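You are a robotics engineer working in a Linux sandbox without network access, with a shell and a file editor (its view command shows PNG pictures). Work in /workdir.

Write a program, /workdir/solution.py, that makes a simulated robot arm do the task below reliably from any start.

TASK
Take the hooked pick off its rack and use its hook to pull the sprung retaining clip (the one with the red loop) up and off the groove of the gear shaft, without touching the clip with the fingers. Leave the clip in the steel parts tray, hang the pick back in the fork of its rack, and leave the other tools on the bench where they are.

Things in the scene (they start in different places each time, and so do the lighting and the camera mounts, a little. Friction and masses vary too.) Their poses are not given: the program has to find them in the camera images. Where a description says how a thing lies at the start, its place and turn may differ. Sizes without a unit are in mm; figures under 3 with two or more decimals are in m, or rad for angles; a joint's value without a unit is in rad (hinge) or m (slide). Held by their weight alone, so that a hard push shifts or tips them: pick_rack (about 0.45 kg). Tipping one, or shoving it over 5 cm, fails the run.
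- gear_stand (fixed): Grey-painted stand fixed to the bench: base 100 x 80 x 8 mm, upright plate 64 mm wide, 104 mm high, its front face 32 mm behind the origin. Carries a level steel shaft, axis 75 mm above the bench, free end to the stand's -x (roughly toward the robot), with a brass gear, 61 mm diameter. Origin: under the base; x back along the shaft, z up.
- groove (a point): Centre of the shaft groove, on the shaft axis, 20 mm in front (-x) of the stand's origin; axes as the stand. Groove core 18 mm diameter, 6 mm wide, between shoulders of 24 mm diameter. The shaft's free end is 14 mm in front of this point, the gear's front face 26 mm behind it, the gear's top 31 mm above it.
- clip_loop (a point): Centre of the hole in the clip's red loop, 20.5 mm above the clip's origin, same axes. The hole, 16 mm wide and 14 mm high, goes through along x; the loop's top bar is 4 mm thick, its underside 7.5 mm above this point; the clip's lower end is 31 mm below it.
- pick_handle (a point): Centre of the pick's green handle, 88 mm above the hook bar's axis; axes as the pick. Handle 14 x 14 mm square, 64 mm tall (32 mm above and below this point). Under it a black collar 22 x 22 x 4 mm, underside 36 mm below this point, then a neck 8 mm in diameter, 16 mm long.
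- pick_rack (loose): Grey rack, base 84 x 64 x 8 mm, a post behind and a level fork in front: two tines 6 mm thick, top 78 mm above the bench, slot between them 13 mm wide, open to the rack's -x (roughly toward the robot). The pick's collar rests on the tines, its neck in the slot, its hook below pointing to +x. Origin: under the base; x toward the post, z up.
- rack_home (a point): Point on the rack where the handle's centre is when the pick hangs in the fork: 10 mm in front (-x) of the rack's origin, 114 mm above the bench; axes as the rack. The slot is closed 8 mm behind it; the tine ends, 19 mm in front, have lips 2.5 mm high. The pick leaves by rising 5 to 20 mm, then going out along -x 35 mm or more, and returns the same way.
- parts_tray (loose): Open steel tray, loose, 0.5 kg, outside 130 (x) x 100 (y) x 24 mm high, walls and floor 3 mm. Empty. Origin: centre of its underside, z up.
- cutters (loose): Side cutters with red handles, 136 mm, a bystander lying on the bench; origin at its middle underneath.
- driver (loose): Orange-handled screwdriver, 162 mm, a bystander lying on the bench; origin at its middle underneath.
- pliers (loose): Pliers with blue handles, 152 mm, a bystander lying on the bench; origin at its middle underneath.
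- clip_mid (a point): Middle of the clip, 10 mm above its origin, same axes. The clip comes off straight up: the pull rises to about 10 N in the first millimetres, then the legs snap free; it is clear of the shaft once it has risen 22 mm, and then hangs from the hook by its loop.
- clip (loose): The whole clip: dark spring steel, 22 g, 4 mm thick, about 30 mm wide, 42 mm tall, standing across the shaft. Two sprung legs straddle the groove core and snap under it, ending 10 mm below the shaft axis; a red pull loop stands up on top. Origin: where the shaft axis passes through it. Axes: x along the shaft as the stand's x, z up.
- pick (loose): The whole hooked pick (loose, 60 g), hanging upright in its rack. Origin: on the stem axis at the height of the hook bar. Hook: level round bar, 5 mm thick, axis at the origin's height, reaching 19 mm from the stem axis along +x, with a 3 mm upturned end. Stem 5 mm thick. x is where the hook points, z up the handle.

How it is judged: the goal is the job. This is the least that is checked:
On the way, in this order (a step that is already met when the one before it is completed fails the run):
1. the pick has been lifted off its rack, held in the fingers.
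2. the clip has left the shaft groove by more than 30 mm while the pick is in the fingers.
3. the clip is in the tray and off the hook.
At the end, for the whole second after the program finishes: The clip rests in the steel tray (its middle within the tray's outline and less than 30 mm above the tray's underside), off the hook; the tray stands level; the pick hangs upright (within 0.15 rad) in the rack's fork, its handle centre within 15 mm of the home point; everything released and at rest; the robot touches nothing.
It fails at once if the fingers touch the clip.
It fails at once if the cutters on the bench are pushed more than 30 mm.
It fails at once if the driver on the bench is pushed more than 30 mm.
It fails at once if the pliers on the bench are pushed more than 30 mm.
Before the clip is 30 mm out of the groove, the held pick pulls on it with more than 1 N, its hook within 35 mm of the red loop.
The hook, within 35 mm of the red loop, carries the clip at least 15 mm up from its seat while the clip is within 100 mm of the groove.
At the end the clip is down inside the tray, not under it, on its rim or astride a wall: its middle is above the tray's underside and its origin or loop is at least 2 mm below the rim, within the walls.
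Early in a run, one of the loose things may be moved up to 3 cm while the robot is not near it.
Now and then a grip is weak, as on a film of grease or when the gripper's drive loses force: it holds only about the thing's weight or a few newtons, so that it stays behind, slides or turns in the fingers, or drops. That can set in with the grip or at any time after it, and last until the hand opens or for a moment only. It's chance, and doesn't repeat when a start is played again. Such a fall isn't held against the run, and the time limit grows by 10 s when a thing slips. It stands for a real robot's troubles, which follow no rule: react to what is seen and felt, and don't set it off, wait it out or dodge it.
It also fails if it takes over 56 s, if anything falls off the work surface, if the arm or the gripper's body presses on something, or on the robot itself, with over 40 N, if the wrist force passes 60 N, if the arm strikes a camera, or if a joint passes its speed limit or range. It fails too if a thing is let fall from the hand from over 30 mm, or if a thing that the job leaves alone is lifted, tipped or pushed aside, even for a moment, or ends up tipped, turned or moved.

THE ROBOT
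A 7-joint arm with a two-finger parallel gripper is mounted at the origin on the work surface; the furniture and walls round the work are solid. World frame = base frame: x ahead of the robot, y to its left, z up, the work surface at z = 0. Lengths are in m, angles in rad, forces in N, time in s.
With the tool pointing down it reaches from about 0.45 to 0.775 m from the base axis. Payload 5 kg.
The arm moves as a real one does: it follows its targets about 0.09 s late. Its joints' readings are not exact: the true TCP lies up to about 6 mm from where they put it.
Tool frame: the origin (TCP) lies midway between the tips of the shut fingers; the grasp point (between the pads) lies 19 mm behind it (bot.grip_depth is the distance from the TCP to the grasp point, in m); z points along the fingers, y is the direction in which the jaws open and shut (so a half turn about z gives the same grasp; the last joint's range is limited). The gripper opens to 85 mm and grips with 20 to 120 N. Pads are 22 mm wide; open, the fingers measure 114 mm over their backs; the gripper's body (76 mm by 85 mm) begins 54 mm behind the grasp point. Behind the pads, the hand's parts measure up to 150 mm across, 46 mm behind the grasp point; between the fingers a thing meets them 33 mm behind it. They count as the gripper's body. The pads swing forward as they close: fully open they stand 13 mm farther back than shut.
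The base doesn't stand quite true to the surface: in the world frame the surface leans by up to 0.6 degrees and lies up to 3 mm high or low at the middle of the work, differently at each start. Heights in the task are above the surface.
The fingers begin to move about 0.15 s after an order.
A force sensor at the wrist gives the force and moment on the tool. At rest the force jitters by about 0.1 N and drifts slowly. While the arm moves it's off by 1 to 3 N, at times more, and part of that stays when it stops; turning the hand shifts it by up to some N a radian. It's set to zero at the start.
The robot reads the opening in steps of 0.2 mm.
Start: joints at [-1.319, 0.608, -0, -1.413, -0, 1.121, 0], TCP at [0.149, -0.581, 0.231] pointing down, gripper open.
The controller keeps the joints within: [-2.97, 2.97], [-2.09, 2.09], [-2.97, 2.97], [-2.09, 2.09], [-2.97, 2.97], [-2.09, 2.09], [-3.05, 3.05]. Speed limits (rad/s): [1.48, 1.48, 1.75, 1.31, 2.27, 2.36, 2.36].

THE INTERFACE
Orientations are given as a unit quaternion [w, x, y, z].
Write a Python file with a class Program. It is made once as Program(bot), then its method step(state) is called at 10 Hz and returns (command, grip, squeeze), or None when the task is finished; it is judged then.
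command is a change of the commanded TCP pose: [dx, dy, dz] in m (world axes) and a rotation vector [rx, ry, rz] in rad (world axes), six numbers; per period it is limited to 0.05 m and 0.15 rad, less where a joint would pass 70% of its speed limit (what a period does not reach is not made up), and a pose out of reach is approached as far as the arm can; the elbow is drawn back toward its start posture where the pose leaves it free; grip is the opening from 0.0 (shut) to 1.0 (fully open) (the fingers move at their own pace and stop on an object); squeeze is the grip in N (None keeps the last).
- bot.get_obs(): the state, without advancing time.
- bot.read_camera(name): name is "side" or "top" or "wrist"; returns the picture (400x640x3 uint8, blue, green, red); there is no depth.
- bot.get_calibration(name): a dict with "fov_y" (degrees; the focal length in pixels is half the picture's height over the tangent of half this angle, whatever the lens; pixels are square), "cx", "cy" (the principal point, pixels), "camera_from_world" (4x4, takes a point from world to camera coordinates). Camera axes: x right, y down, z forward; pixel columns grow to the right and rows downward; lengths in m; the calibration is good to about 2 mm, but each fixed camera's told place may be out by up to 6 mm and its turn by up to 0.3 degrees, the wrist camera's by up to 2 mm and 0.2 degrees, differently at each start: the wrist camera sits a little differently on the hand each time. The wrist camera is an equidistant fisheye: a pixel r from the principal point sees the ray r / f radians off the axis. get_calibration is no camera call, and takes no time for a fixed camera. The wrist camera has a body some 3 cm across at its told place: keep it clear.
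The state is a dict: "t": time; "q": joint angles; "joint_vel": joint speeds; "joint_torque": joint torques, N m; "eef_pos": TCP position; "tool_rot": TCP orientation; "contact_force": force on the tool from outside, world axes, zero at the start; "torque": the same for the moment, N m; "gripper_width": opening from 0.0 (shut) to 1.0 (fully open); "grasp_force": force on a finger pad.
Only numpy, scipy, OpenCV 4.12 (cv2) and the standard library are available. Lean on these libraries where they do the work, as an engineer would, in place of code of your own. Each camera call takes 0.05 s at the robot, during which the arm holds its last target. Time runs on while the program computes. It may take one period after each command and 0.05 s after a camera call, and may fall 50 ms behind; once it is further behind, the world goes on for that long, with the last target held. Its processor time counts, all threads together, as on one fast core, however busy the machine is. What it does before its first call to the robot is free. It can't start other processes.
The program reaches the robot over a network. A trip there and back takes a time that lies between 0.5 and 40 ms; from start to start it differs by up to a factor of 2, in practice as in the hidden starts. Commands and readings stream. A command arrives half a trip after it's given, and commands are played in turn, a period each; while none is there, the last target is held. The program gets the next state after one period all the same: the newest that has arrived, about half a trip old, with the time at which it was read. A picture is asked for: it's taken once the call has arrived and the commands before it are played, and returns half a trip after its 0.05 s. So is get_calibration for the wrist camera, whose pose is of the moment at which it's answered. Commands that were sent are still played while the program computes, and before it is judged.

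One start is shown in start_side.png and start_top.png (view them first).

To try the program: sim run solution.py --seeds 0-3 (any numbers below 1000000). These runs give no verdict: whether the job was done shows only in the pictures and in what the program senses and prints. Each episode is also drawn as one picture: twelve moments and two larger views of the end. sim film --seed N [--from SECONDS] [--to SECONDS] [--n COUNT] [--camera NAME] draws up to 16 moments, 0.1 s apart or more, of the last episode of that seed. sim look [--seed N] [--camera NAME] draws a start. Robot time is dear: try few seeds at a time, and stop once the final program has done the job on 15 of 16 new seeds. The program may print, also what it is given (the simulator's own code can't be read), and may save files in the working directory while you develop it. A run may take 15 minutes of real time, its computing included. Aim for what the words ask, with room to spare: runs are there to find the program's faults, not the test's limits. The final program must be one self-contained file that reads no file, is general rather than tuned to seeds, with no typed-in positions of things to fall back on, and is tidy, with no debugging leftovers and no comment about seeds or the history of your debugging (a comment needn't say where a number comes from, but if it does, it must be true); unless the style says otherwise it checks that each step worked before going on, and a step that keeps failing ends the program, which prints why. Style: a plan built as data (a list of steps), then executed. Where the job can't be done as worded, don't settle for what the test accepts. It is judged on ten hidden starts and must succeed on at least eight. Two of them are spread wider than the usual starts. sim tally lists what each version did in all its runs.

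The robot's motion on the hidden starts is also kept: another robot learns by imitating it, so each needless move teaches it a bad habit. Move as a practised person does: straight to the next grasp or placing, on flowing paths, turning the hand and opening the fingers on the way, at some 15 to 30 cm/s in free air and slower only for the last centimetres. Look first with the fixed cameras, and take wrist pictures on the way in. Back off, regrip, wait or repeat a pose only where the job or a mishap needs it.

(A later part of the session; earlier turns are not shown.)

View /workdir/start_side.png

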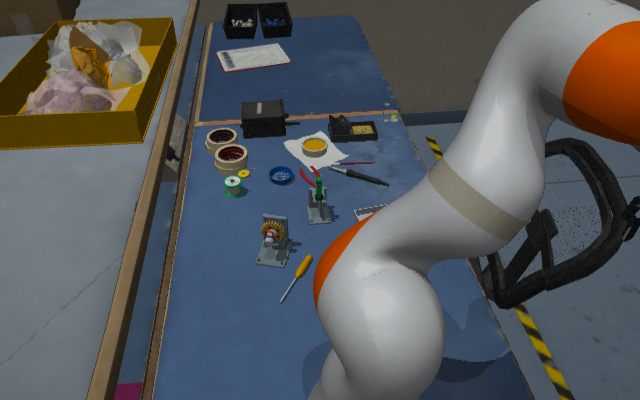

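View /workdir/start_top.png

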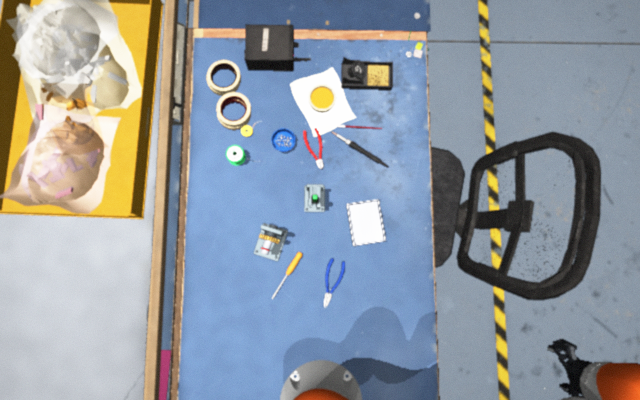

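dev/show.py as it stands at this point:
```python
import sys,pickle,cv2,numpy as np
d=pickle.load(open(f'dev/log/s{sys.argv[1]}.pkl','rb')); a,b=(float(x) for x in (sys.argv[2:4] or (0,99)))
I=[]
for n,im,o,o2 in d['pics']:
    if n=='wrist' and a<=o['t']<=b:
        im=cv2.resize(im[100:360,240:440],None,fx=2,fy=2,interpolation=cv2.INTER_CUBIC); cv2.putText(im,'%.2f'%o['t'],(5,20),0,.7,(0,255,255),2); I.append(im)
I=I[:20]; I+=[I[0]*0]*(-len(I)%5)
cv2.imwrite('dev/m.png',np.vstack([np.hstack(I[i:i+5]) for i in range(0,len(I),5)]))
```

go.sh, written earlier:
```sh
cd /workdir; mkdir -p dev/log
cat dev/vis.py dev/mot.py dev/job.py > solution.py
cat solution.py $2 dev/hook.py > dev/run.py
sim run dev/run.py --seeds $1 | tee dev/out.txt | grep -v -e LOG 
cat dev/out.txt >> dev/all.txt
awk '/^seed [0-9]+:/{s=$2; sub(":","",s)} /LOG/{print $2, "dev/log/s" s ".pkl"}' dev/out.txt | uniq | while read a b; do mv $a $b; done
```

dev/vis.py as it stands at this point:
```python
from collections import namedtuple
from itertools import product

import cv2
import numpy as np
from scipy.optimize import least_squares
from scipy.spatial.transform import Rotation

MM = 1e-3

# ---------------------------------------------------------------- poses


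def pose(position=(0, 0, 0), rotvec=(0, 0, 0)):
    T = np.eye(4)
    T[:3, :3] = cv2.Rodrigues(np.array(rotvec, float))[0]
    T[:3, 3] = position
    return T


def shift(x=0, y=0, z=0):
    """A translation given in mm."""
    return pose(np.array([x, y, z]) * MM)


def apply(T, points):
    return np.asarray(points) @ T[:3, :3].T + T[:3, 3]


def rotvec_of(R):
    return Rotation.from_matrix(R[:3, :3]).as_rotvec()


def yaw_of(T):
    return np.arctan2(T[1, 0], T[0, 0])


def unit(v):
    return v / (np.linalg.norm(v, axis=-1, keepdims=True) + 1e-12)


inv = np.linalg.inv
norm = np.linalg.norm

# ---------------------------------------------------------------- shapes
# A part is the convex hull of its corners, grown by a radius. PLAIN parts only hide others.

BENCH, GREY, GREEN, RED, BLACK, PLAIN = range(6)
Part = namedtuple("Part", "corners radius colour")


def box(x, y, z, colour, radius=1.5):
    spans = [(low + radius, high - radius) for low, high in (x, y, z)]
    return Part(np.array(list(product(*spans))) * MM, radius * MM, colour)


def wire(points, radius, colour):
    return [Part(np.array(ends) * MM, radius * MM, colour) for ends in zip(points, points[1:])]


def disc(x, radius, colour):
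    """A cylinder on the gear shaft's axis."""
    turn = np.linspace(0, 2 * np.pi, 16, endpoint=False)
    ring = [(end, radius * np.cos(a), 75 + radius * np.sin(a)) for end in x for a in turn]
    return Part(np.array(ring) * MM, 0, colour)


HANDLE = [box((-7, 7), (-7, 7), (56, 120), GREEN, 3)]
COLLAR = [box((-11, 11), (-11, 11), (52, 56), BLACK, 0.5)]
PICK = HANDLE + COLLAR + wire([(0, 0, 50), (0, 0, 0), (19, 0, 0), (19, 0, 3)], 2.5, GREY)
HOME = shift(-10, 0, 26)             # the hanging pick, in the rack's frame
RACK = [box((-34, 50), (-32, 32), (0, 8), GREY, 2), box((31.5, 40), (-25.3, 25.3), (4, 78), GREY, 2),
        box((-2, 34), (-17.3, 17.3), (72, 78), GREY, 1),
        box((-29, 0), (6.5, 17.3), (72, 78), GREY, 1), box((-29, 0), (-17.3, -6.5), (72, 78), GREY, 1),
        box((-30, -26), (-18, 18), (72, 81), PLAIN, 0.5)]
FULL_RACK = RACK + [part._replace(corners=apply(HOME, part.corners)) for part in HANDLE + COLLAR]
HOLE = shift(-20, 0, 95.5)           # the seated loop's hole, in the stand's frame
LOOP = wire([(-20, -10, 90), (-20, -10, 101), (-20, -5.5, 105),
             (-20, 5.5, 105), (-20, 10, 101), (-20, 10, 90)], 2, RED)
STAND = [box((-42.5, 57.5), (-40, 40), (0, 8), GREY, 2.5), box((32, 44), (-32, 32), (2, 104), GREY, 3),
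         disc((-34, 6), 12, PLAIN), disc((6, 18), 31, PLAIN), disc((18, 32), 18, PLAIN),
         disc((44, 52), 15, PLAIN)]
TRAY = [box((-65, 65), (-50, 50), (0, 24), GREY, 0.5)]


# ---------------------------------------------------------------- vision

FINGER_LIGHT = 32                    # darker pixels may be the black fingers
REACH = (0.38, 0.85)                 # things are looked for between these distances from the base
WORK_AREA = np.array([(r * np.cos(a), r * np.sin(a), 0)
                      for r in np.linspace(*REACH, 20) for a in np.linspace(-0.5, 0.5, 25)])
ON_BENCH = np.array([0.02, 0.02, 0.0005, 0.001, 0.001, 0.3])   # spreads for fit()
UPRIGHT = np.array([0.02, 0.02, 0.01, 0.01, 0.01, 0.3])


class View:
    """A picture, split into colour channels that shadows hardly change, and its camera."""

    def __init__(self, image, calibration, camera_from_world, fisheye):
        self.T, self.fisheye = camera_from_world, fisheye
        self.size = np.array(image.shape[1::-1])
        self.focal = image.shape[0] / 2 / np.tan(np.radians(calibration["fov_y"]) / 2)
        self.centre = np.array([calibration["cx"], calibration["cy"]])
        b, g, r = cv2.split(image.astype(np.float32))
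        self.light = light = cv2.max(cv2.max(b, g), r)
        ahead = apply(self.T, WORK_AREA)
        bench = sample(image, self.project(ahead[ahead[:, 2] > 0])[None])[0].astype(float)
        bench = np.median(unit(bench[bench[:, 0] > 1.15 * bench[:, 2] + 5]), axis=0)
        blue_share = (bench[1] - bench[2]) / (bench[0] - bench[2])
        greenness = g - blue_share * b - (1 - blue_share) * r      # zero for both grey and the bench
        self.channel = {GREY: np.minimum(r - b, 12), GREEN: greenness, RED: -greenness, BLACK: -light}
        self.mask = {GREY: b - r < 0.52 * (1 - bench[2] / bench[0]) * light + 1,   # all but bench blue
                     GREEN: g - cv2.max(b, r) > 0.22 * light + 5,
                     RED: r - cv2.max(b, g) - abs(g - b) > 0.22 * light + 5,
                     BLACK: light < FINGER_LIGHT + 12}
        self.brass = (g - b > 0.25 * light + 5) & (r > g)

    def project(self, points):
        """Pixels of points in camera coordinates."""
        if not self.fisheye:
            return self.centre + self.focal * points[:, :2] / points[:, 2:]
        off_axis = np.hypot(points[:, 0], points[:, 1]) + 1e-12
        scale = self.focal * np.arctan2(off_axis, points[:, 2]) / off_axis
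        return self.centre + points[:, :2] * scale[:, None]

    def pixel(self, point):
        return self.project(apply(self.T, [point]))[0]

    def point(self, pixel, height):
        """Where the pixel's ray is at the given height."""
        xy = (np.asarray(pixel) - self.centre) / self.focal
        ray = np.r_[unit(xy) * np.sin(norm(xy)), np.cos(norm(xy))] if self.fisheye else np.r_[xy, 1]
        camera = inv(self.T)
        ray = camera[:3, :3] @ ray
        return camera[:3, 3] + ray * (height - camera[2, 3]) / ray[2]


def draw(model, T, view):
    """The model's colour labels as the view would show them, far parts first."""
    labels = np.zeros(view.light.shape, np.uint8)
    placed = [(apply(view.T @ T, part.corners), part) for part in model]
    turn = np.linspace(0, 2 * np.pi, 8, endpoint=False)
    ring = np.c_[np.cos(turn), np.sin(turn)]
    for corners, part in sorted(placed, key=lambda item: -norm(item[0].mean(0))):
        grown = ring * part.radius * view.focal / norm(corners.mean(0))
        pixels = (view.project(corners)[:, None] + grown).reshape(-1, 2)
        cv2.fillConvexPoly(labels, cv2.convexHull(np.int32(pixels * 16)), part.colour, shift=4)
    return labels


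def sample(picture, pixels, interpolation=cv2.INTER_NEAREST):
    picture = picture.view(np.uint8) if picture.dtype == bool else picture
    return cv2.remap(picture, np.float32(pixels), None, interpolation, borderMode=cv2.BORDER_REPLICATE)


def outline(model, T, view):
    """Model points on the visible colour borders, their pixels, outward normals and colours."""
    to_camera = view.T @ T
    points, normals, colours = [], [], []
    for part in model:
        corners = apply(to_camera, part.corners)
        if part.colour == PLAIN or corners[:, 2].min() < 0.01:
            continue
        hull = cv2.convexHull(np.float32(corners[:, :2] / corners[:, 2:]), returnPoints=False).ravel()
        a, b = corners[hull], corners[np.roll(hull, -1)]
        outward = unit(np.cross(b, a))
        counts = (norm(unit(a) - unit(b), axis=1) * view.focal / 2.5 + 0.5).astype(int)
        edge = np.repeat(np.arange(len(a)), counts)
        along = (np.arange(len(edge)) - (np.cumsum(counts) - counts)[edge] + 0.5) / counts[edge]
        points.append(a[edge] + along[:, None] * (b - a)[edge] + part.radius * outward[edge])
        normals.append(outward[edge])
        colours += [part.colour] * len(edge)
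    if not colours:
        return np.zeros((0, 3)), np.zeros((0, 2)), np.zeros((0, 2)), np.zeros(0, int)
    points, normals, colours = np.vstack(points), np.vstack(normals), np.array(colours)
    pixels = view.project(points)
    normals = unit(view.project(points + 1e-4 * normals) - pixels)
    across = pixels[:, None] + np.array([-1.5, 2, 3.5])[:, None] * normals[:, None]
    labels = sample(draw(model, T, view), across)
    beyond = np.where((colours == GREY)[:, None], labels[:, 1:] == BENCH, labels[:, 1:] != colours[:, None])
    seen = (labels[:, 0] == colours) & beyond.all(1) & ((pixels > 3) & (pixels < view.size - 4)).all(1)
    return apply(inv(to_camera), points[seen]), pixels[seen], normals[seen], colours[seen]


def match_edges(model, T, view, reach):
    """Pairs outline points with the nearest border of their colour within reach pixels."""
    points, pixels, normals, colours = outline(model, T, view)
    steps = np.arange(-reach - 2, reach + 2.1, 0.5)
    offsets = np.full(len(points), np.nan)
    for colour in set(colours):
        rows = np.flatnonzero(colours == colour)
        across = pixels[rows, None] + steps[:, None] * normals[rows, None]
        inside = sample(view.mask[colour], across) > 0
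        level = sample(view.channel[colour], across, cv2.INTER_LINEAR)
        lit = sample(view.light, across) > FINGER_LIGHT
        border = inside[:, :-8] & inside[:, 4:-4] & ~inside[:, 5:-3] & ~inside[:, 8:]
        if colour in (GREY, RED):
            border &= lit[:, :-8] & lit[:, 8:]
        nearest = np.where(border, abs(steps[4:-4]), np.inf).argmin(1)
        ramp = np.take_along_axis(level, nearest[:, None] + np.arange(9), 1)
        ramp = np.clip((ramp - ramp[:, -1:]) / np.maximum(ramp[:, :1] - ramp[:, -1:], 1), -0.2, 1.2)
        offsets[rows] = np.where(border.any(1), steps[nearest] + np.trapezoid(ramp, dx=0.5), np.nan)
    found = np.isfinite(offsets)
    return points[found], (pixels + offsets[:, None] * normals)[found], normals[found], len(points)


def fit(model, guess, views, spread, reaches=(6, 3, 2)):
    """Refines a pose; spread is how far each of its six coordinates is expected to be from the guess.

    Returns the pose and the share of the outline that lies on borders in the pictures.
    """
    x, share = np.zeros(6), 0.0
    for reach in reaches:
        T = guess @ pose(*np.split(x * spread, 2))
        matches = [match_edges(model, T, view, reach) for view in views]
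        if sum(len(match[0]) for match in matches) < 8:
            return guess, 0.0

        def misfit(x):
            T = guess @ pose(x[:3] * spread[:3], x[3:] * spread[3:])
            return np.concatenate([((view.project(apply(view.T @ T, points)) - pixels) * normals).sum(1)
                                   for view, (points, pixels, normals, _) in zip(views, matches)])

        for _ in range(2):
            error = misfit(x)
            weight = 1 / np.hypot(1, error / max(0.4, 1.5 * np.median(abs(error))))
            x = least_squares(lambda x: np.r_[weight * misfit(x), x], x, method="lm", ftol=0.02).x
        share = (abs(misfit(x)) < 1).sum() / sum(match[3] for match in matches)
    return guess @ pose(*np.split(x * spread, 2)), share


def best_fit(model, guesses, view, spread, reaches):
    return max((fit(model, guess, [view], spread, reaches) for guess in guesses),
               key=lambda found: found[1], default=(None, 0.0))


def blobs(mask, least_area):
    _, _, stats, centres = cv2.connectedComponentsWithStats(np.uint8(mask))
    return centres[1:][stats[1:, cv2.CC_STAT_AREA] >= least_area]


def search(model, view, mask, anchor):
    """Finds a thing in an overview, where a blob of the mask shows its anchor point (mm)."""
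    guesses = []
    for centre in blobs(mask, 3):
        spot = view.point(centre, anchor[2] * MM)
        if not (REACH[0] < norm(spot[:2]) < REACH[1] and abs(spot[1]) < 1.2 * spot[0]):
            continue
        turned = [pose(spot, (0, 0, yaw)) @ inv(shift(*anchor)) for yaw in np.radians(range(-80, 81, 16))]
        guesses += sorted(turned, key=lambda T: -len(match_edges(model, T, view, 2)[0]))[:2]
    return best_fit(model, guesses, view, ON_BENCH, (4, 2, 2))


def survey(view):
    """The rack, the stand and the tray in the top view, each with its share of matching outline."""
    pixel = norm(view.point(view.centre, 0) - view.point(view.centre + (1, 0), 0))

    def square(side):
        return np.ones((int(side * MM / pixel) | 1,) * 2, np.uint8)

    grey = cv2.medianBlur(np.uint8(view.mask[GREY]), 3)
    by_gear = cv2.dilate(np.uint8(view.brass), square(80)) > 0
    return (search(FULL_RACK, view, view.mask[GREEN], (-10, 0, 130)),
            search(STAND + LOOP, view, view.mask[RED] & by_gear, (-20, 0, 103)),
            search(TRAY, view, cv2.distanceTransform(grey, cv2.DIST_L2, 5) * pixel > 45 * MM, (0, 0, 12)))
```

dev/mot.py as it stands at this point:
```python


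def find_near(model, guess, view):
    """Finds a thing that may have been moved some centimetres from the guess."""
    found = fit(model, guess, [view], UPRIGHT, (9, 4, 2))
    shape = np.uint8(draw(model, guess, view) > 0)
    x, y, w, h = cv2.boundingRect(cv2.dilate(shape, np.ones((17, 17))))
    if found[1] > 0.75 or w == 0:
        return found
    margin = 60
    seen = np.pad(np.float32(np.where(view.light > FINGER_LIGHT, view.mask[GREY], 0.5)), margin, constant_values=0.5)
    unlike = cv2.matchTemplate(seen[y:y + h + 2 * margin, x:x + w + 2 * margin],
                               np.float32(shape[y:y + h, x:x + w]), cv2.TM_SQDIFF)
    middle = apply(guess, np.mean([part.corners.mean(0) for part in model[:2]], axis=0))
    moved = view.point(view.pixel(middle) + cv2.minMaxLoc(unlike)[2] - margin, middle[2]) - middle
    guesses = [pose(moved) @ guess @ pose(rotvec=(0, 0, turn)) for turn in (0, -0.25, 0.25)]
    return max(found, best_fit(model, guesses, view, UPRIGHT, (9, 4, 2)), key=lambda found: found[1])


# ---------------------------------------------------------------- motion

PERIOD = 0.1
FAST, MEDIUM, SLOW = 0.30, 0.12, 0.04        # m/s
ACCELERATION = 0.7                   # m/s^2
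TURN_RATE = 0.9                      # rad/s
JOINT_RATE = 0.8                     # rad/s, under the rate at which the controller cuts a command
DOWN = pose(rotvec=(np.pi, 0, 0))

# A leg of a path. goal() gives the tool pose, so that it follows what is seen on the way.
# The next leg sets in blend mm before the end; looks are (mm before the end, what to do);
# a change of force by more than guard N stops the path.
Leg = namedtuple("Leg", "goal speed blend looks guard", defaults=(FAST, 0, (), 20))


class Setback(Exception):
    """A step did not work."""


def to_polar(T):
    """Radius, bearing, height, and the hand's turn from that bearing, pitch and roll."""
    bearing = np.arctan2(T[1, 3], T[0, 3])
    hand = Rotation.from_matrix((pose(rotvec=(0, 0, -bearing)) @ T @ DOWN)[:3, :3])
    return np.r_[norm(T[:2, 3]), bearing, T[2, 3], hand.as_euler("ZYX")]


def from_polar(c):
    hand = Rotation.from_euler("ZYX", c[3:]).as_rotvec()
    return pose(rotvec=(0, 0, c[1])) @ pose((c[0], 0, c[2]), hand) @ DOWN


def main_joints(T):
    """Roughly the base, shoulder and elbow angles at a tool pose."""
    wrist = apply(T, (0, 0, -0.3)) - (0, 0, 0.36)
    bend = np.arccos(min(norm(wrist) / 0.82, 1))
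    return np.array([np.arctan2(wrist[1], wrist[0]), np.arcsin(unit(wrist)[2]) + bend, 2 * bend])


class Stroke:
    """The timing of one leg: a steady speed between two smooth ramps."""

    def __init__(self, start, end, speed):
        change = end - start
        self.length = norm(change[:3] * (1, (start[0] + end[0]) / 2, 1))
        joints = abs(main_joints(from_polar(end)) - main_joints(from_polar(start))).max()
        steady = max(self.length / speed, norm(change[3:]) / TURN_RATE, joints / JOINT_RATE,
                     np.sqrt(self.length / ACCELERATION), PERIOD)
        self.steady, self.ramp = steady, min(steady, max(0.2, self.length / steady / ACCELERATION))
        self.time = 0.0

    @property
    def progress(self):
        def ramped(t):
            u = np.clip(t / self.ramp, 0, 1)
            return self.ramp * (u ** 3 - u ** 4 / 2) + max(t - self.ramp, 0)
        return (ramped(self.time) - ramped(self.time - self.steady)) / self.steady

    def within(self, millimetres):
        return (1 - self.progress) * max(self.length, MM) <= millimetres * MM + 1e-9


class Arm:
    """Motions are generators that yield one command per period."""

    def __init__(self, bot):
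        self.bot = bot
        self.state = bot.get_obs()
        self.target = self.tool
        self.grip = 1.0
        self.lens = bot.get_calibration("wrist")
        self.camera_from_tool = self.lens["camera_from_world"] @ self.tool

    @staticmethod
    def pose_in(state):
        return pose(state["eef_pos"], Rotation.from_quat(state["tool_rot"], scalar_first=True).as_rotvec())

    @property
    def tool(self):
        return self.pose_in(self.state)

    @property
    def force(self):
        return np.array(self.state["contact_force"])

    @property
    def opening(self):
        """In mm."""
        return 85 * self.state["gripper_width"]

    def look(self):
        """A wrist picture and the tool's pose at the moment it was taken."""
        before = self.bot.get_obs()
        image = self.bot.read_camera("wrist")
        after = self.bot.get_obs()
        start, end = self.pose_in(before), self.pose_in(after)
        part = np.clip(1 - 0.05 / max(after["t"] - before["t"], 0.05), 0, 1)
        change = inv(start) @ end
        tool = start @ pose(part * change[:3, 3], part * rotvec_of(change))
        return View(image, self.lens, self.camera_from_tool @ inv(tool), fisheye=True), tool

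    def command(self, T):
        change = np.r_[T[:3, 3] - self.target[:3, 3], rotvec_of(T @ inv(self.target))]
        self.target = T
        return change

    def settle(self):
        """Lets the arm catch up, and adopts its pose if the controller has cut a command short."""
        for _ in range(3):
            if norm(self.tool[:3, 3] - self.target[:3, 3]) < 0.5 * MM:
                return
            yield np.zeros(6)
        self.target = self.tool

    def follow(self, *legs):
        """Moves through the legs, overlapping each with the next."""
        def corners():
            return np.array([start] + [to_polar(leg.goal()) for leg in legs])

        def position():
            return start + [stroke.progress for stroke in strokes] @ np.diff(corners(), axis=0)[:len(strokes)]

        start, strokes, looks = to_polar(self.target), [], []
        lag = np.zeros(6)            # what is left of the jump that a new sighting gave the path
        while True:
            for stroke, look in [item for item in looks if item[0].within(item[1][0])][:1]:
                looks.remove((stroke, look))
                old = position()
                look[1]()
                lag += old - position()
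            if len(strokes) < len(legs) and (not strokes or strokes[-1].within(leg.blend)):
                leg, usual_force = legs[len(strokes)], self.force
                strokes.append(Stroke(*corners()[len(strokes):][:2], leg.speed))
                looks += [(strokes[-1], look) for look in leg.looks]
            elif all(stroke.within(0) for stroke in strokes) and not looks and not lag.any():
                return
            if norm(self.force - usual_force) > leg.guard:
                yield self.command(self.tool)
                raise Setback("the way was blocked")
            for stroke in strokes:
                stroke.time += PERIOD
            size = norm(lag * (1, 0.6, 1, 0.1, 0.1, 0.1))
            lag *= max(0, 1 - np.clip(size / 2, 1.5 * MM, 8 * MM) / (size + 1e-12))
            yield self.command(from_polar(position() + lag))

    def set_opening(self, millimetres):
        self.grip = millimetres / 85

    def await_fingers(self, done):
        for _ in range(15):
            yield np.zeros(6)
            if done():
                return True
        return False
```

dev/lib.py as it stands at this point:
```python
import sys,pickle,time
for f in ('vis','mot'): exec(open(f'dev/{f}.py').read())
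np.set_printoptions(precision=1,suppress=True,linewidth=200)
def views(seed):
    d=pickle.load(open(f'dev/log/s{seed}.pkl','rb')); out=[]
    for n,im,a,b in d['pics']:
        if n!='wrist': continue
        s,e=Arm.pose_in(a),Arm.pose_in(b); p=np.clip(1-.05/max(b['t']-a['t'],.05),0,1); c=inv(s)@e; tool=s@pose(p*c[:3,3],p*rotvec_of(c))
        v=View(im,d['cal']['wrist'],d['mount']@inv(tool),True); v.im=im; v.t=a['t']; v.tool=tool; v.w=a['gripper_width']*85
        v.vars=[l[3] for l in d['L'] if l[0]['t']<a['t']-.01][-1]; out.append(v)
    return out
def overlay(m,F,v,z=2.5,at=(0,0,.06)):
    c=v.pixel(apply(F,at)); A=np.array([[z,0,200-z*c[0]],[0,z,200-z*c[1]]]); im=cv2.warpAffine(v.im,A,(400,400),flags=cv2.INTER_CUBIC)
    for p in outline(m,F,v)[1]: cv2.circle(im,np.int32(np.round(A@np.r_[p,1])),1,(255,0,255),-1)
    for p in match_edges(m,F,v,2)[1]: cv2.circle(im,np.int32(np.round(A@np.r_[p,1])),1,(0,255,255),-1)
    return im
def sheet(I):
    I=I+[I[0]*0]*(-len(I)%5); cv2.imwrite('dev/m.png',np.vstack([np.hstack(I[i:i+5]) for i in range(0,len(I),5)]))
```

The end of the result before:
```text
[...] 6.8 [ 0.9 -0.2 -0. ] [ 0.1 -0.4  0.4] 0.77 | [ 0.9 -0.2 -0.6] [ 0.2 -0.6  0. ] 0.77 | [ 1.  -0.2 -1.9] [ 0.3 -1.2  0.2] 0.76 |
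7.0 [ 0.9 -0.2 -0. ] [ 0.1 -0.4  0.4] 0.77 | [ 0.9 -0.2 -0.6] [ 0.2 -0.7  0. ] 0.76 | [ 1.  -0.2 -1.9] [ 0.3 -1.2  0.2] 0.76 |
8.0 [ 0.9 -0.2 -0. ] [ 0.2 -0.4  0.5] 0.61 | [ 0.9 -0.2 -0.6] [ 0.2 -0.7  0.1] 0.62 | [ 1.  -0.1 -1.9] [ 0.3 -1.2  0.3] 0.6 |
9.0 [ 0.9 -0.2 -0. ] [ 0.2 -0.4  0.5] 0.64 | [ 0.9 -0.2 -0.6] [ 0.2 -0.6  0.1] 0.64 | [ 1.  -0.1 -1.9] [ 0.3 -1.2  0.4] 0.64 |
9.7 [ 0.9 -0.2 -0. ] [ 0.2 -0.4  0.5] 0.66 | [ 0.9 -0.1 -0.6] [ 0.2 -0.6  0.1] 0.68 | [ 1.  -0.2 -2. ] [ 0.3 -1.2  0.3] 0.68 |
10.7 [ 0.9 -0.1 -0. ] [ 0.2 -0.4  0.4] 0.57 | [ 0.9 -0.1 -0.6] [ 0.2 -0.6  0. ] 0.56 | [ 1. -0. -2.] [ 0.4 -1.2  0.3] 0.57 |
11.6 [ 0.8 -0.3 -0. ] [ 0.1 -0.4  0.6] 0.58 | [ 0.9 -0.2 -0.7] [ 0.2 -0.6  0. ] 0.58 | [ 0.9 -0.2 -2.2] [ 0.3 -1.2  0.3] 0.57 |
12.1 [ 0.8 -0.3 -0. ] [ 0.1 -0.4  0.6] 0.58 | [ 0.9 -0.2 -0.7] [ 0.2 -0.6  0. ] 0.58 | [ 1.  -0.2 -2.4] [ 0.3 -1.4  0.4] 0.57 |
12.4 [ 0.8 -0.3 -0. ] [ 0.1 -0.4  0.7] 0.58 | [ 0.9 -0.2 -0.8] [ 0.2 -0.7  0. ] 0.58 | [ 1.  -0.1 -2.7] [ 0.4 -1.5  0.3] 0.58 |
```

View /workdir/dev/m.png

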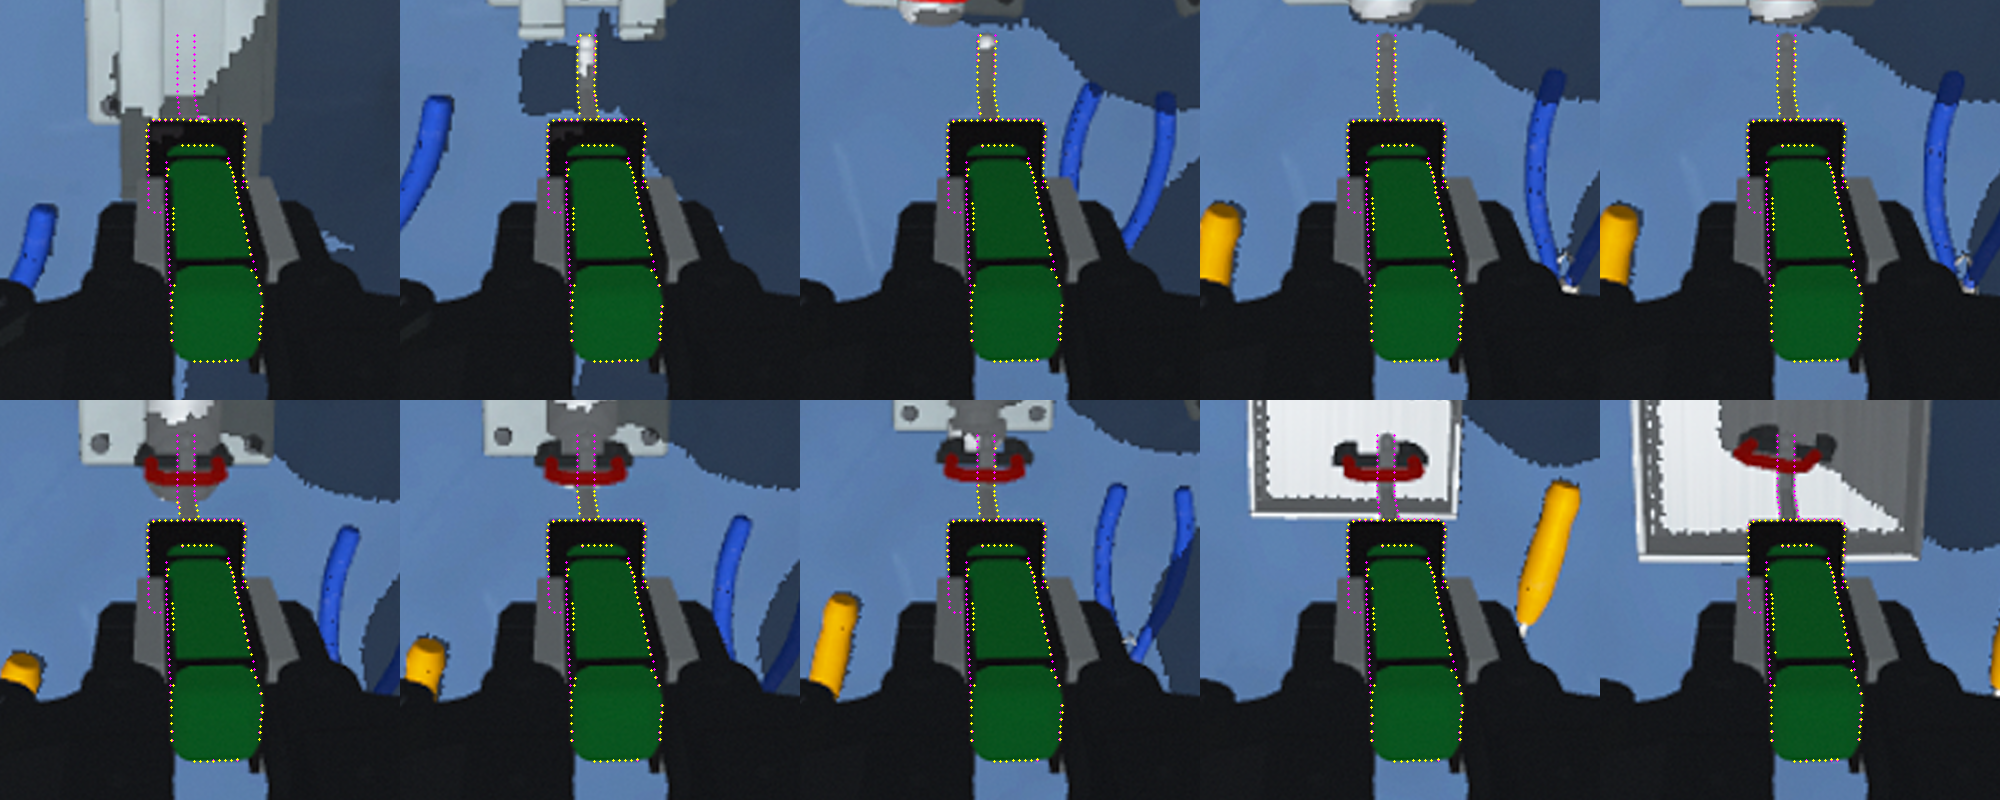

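```bash
cd /workdir; python3 - <<'E'
v=open('dev/vis.py').read()
v=v.replace("""camera_from_world, fisheye):
        self.T, self.fisheye = camera_from_world, fisheye
""","""camera_from_world, tool=None):
        self.T, self.tool, self.fisheye = camera_from_world, tool, tool is not None
""")
v=v.replace("""    return apply(inv(to_camera), points[seen])""","""    if view.tool is not None:
        x, y, z = apply(inv(view.T @ view.tool), points).T / MM
        seen &= ~((abs(x) < 14) & (abs(y) > 4) & (abs(y) < 12) & (z > -40) & (z < 12))   # against the pads
    return apply(inv(to_camera), points[seen])""")
open('dev/vis.py','w').write(v)
m=open('dev/mot.py').read()
a=m.index('# A leg of a path'); b=m.index('class Setback')
m=m[:a]+'\n'+m[b:]
m=m.replace('''    """A step did not work."""
''','''    """A step did not work."""


class Blocked(Setback):
    """The hand or the pick ran into something."""


class Slipped(Setback):
    """The pick moved in the fingers."""


class Dropped(Setback):
    """The pick is neither in the fingers nor in its rack."""
''')
m=m.replace("fisheye=True), tool","tool)").replace("A wrist picture and the tool's pose at the moment it was taken.","A wrist picture, placed where the tool was when it was taken.")
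m=m.replace('''"""The timing of one leg: a steady speed between two smooth ramps."""

    def __init__(self, start, end, speed):
''','''"""One move, at a steady speed between two smooth ramps, to a goal that may be updated."""

    def __init__(self, start, goal, speed):
        self.goal, end = goal, to_polar(goal())
''')
m=m.replace('''        self.target = self.tool
        self.grip''','''        self.target = self.tool
        self.halt()
        self.grip''')
a=m.index('    def settle'); b=m.index('    def set_opening')
m=m[:a]+'''    def halt(self):
        self.origin, self.strokes = to_polar(self.target), []

    def path(self):
        """Where the overlapping strokes put the tool now."""
        corners = [self.origin] + [to_polar(stroke.goal()) for stroke in self.strokes]
        return self.origin + np.array([stroke.progress for stroke in self.strokes]) @ np.diff(corners, axis=0)

    def move(self, goal, speed=FAST, until=0, guard=12):
        """Adds a stroke to the tool pose goal() and follows it until so many mm are left.

        What is left blends into the next move. A change of force of over guard N stops the arm.
        """
        if all(stroke.within(0) for stroke in self.strokes):
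            self.halt()
        start = to_polar(self.strokes[-1].goal()) if self.strokes else self.origin
        self.strokes.append(Stroke(start, goal, speed))
        self.guard = guard
        yield from self.go_on(until)

    def go_on(self, until=0):
        while True:
            jump = to_polar(self.target) - self.path()       # a new sighting is eased in
            size = norm(jump * (1, 0.6, 1, 0.1, 0.1, 0.1))
            if self.strokes[-1].within(until) and (until or size < 1e-6 and all(s.within(0) for s in self.strokes)):
                return
            if norm(self.load) > self.guard:
                yield self.command(self.tool)
                raise Blocked("the way was blocked")
            for stroke in self.strokes:
                stroke.time += PERIOD
            jump *= max(0, 1 - np.clip(size / 2, 1.5 * MM, 8 * MM) / (size + 1e-12))
            yield self.command(from_polar(self.path() + jump))

    def settle(self):
        """Lets the arm catch up, and adopts its pose if the controller has cut a command short."""
        for _ in range(4):
            if norm(self.tool[:3, 3] - self.target[:3, 3]) < 0.7 * MM:
                return
            yield np.zeros(6)
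        self.target = self.tool

'''+m[b:]
m=m.replace('''    @property
    def force(self):
        return np.array(self.state["contact_force"])
''','''    def sense(self, state):
        """Takes a new state; load is the force on the tool without the sensor's wandering offset."""
        self.state = state
        self.load = state["contact_force"] - self.force_offset
        self.force_offset += np.clip(0.2 * self.load, -0.1, 0.1)
''').replace("        self.grip = 1.0\n","        self.grip, self.guard, self.force_offset, self.load = 1.0, np.inf, np.zeros(3), np.zeros(3)\n")
m=m.replace('''

# ---------------------------------------------------------------- motion''','''

def overlap(model, T, view, colour):
    """The share of the model's pixels of that colour that have it in the picture, and their number."""
    expected = draw(model, T, view) == colour
    count = np.count_nonzero(expected)
    return np.count_nonzero(expected & view.mask[colour]) / max(count, 1), count


def find_held(view, held, spread):
    """The pick's pose in the tool's frame, or None; it can slide along and turn between the pads."""
    pivot = shift(z=-19)

    def refine(guess, spread, reaches):
        at_pads = pose((0, 0, (inv(guess) @ pivot)[2, 3]))
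        T, share = fit(placed(PICK, inv(at_pads)), view.tool @ guess @ at_pads, [view], spread, reaches)
        return inv(view.tool) @ T @ inv(at_pads), share

    def likeness(guess):
        expected = draw(HANDLE, view.tool @ guess, view) == GREEN
        return np.count_nonzero(expected & green) / max(np.count_nonzero(expected | green), 1)

    green = view.mask[GREEN] & (draw([box((-35, 35), (-11, 11), (-55, 65), GREEN)], view.tool, view) > 0)
    found, share = refine(held, spread, (4, 2))
    if share > 0.45 and likeness(found) > 0.8:
        return found
    guesses = [pivot @ pose(rotvec=(0, turn, 0)) @ inv(pivot) @ held @ shift(z=-slide)
               for turn in np.linspace(-0.5, 0.5, 7) for slide in range(-6, 49, 6)]
    fits = [refine(guess, SLIDING * (4, 1, 1, 1, 1, 1), (8, 4, 2))
            for guess in sorted(guesses, key=likeness)[-3:]] + [(found, share)]
    found, share = max(fits, key=lambda item: item[1] + 2 * likeness(item[0]))
    return found if likeness(found) > 0.5 else None


# ---------------------------------------------------------------- motion''')
open('dev/mot.py','w').write(m)
v=open('dev/vis.py').read()
v=v.replace('''

HANDLE = ''','''

def placed(model, T):
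    return [part._replace(corners=apply(T, part.corners)) for part in model]


HANDLE = ''').replace("[part._replace(corners=apply(HOME, part.corners)) for part in HANDLE + COLLAR]","placed(HANDLE + COLLAR, HOME)")
v=v.replace("placed = [(apply","parts = [(apply").replace("sorted(placed,","sorted(parts,")
v=v.replace("0.01, 0.01, 0.3])\n","""0.01, 0.01, 0.3])
HANGING = np.array([0.004, 0.002, 0.0001, 0.001, 0.001, 0.1])
GRIPPED = np.array([0.002, 0.002, 0.0003, 0.01, 0.02, 0.02])
SLIDING = np.array([0.0004, 0.0005, 0.01, 0.005, 0.1, 0.005])
""")
open('dev/vis.py','w').write(v)
E
sed -i "s/d\['mount'\]@inv(tool),True)/d['mount']@inv(tool),tool)/" dev/lib.py; sed -i "s/,False)/)/" dev/ttop.py
cat > dev/job.py <<'E'


# ---------------------------------------------------------------- the job
# Offsets are in mm and place the pick's origin, the foot of its stem.

SQUEEZE = 80
OPEN = 45
GRASP = shift(z=75) @ DOWN           # the tool, in the pick's frame
TRAVEL = 128                         # height at which the hook clears the stand and the rack
CLIP_DROP = 36                       # how far the clip hangs below the hook
THREADED = -9                        # the stem's place in front of the loop when the hook is in
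RACK_FRONT = -48                     # where the hook is clear of the fork

Step = namedtuple("Step", "name action remedies", defaults=({},))


class Program:
    def __init__(self, bot):
        self.bot, self.arm = bot, Arm(bot)
        self.rack = self.stand = self.tray = None
        self.held = inv(GRASP)       # the pick, in the tool's frame
        self.gripped = self.held     # the same, just after the fingers closed
        self.commands = self.execute(self.plan())

    def step(self, state):
        self.arm.sense(state)
        command = next(self.commands, None)
        return None if command is None else (command, self.arm.grip, SQUEEZE)

    def plan(self):
        find = Step("find the things", self.find_things)
        reach = Step("reach for the pick", self.reach_pick)
        grasp = Step("grasp the pick", self.grasp_pick)
        lift = Step("lift the pick out", self.lift_pick)
        bring = Step("bring the hook to the loop", self.bring_hook)
        thread = Step("thread the loop", self.thread_loop)
        pull = Step("pull the clip", self.pull_clip)
        lay = Step("lay the clip in the tray", self.lay_clip)
        hang = Step("hang the pick", self.hang_pick)
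        leave = Step("leave the pick", self.leave_pick)
        return [find, reach, grasp, lift, bring, thread, pull, lay, hang, leave]

    def execute(self, plan):
        for step in plan:
            try:
                print(step.name, round(self.arm.state['t'], 2))
                yield from step.action()
            except Setback as setback:
                print(step.name, repr(setback))
                return

    # ---- where things are

    def pick_at(self, thing, offset):
        """A goal that puts the pick at an offset from the latest sighting of a thing."""
        return lambda: getattr(self, thing) @ offset @ inv(self.held)

    @property
    def pick(self):
        return self.arm.target @ self.held

    def sight(self, thing, model, view):
        found, share = find_near(model, getattr(self, thing), view)
        if share > 0.4:
            setattr(self, thing, found)
        return share > 0.4

    def look_with_pick(self, spread=SLIDING):
        """Takes a wrist picture and follows the pick's place in the fingers."""
        view = self.arm.look()
        held = find_held(view, self.held, spread) if self.arm.opening > 9 else None
        if held is None:
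            raise Dropped("the pick is not in the fingers")
        if spread is GRIPPED or norm(held[:3, 3] - self.held[:3, 3]) > 1.5 * MM:
            self.held = held
        return view

    @property
    def slip(self):
        """How far the hook has moved against the hand since the fingers closed, in mm."""
        return norm(self.held[:3, 3] - self.gripped[:3, 3]) / MM

    def clip_on_hook(self, view):
        around_hook = [box((-4, 24), (-18, 18), (-10, 10), RED)]
        share, count = overlap(around_hook, view.tool @ self.held, view, RED)
        return share * count > 60

    # ---- steps

    def find_things(self):
        calibration = self.bot.get_calibration("top")
        view = View(self.bot.read_camera("top"), calibration, calibration["camera_from_world"])
        for thing, (found, share) in zip(("rack", "stand", "tray"), survey(view)):
            if share < 0.4:
                raise Setback(f"the {thing} was not found")
            setattr(self, thing, found)
        yield from ()

    def reach_pick(self):
        arm = self.arm
        arm.set_opening(OPEN)
        yield from arm.move(self.pick_at("rack", HOME @ shift(z=72)), until=110)
        view = arm.look()
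        self.sight("rack", FULL_RACK, view)
        yield from arm.go_on(8)
        if not self.sight("rack", FULL_RACK, arm.look()):
            raise Setback("the rack is not where it was")

    def grasp_pick(self):
        arm = self.arm
        yield from arm.move(self.pick_at("rack", HOME), 0.15, until=2)
        arm.set_opening(0)
        yield from arm.go_on()
        yield from arm.await_fingers(lambda: arm.state["grasp_force"] > 10)
        if not 10 < arm.opening < 17:
            raise Setback("the fingers did not close on the handle")
        self.held = inv(arm.tool) @ self.rack @ HOME
        self.gripped = self.held

    def lift_pick(self):
        arm = self.arm
        self.look_with_pick(GRIPPED)
        self.gripped = self.held
        yield from arm.move(self.pick_at("rack", HOME @ shift(z=12)), MEDIUM, guard=25)
        self.look_with_pick()
        if self.slip > 3:
            raise Slipped("the pick stayed behind")
        yield from arm.move(self.pick_at("rack", HOME @ shift(RACK_FRONT, 0, 14)), 0.15, until=8)
        yield from arm.move(self.pick_at("rack", shift(RACK_FRONT - 10, 0, TRAVEL)), until=25)

    def bring_hook(self):
        arm = self.arm
        yield from arm.move(self.pick_at("stand", shift(-58, 0, TRAVEL)), until=15)
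        self.sight("stand", STAND + LOOP, self.look_with_pick())
        yield from arm.move(self.pick_at("stand", HOLE @ shift(-36, 0, -1)), MEDIUM)
        if not self.sight("stand", STAND + LOOP, self.look_with_pick()):
            raise Setback("the stand was not seen")
        if self.slip > 3:
            raise Slipped("the pick slid in the fingers")

    def thread_loop(self):
        yield from self.arm.move(self.pick_at("stand", HOLE @ shift(THREADED, 0, -1)), SLOW, until=1, guard=4)

    def pull_clip(self):
        arm = self.arm
        yield from arm.move(self.pick_at("stand", HOLE @ shift(THREADED, 0, 17)), 0.025, until=1, guard=35)
        self.look_with_pick()
        if self.slip > 3:
            raise Slipped("the pick slid in the fingers")
        yield from arm.move(self.pick_at("stand", shift(THREADED - 20, 0, TRAVEL + CLIP_DROP)), 0.15, until=8, guard=35)
        if not self.clip_on_hook(self.look_with_pick()):
            raise Setback("the clip is not on the hook")

    def lay_clip(self):
        arm = self.arm
        yield from arm.move(self.pick_at("tray", shift(-40, 0, TRAVEL + CLIP_DROP)), 0.25, until=20)
        self.sight("tray", TRAY, self.look_with_pick())
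        yield from arm.move(self.pick_at("tray", shift(-38, 0, 44)), 0.2, until=4)
        self.sight("tray", TRAY, self.look_with_pick())
        yield from arm.move(self.pick_at("tray", shift(-6, 0, 33.5)), 0.06, until=1, guard=5)
        arm.look()
        yield from arm.move(self.pick_at("tray", shift(-16, 0, 19)), SLOW, until=1, guard=5)
        arm.look()
        yield from arm.move(self.pick_at("tray", shift(-30, 0, TRAVEL)), until=25)
        if self.clip_on_hook(self.look_with_pick()):
            raise Setback("the clip stayed on the hook")

    def hang_pick(self):
        arm = self.arm
        yield from arm.move(self.pick_at("rack", shift(RACK_FRONT - 14, 0, TRAVEL)), until=15)
        self.sight("rack", RACK, self.look_with_pick())
        yield from arm.move(self.pick_at("rack", HOME @ shift(RACK_FRONT - 2, 0, 12)), 0.25, until=5)
        self.sight("rack", RACK, self.look_with_pick())
        yield from arm.move(self.pick_at("rack", HOME @ shift(z=9)), 0.08, until=3, guard=4)
        yield from arm.move(self.pick_at("rack", HOME @ shift(z=1)), SLOW)
        arm.set_opening(OPEN)
        yield from arm.await_fingers(lambda: arm.opening > 20)

    def leave_pick(self):
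        arm = self.arm
        yield from arm.move(self.pick_at("rack", HOME @ shift(z=72)), 0.2)
        yield from arm.settle()
        self.sight("rack", FULL_RACK, arm.look())
E
cat >> dev/hook.py <<'E'
_fn,_fh=find_near,find_held
_r=lambda a:np.round(a,1)
def find_near(m,g,v):
    T,s=_fn(m,g,v); print('   see',len(m),_r(apply(T,(-.015,0,.1 if len(m)>1 else 0))*1e3),_r(np.degrees(rotvec_of(T))),round(s,2)); return T,s
def find_held(v,h,sp):
    T=_fh(v,h,sp)
    if T is not None and (sp is GRIPPED or norm((inv(h)@T)[:3,3])>.001): print('   held',_r((inv(h)@T)[:3,3]*1e3),_r(np.degrees(rotvec_of(inv(h)@T))))
    return T
E
time bash dev/go.sh 1-2; python3 dev/show.py 1
```

View /workdir/dev/m.png

```text
seed 1: ran (20.98 s, 0.25 s of it while the program computed)
  peaks (forces smoothed over 0.04 s; joint_speed as a share of its limit): {'wrist_N': 15.46, 'joint_speed': 0.64}
  printed:
    find the things 0.01
    reach for the pick 0.01
       see 8 [500.1 123.6 101.5] [-0.3  0.9 -6.2] 0.86
       see 8 [500.5 121.5 103.5] [-0.   1.3 -6.4] 0.91
    grasp the pick 3.52
    lift the pick out 4.67
       held [0.9 1.  0. ] [-0.1 -0.6  0.4]
    bring the hook to the loop 6.0
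       see 11 [ 552.1 -251.7  104.5] [  0.1   1.2 -12.9] 0.99
       see 11 [ 552.5 -252.1  104.8] [  0.1   1.1 -12.9] 0.99
    thread the loop 8.06
    pull the clip 8.92
    lay the clip in the tray 10.28
       see 1 [615.2 276.5   4.5] [-0.  -0.   0.9] 1.0
       see 1 [616.2 275.3   4.2] [0.  0.1 1. ] 0.93
    hang the pick 15.74
       see 6 [500.  122.  103.3] [ 0.   1.2 -6.3] 0.98
       see 6 [500.  121.7 104.1] [ 0.1  0.8 -6.4] 0.87
    leave the pick 18.93
       see 8 [499.7 121.9 102.9] [ 0.1  0.9 -6.3] 0.88
seed 2: ran (14.81 s, 0.17 s of it while the program computed)
  peaks (forces smoothed over 0.04 s; joint_speed as a share of its limit): {'wrist_N': 15.62, 'joint_speed': 0.36}
  printed:
    find the things 0.01
    reach for the pick 0.01
       see 8 [ 547.4 -114.    99.7] [-0.2  0.6  3.6] 0.81
       see 8 [ 547.  -117.9  101.8] [0.1 0.8 3.2] 0.9
    grasp the pick 2.81
    lift the pick out 3.98
       held [ 0.7 -0.7  0. ] [-0.2 -0.5 -0. ]
    bring the hook to the loop 5.31
       see 11 [509.8 275.2 104.2] [0.2 0.5 9.8] 0.96
       see 11 [510.8 273.4 105. ] [0.3 0.5 9.8] 0.96
    thread the loop 7.47
    pull the clip 8.34
    lay the clip in the tray 9.71
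       see 1 [517.9 134.4   4.3] [ -0.1  -0.2 -12.9] 0.9
       see 1 [518.9 137.1   2.2] [  0.1  -0.2 -12.6] 0.93
    lay the clip in the tray Setback('the clip stayed on the hook')
seed 1 drawn, picture: /workdir/pics/film_5_1.png
seed 2 drawn, picture: /workdir/pics/film_5_2.png
2 run
mv: cannot stat 'dev/log/720598.pkl': No such file or directory

real	0m45.824s
user	0m0.037s
sys	0m0.028s
```

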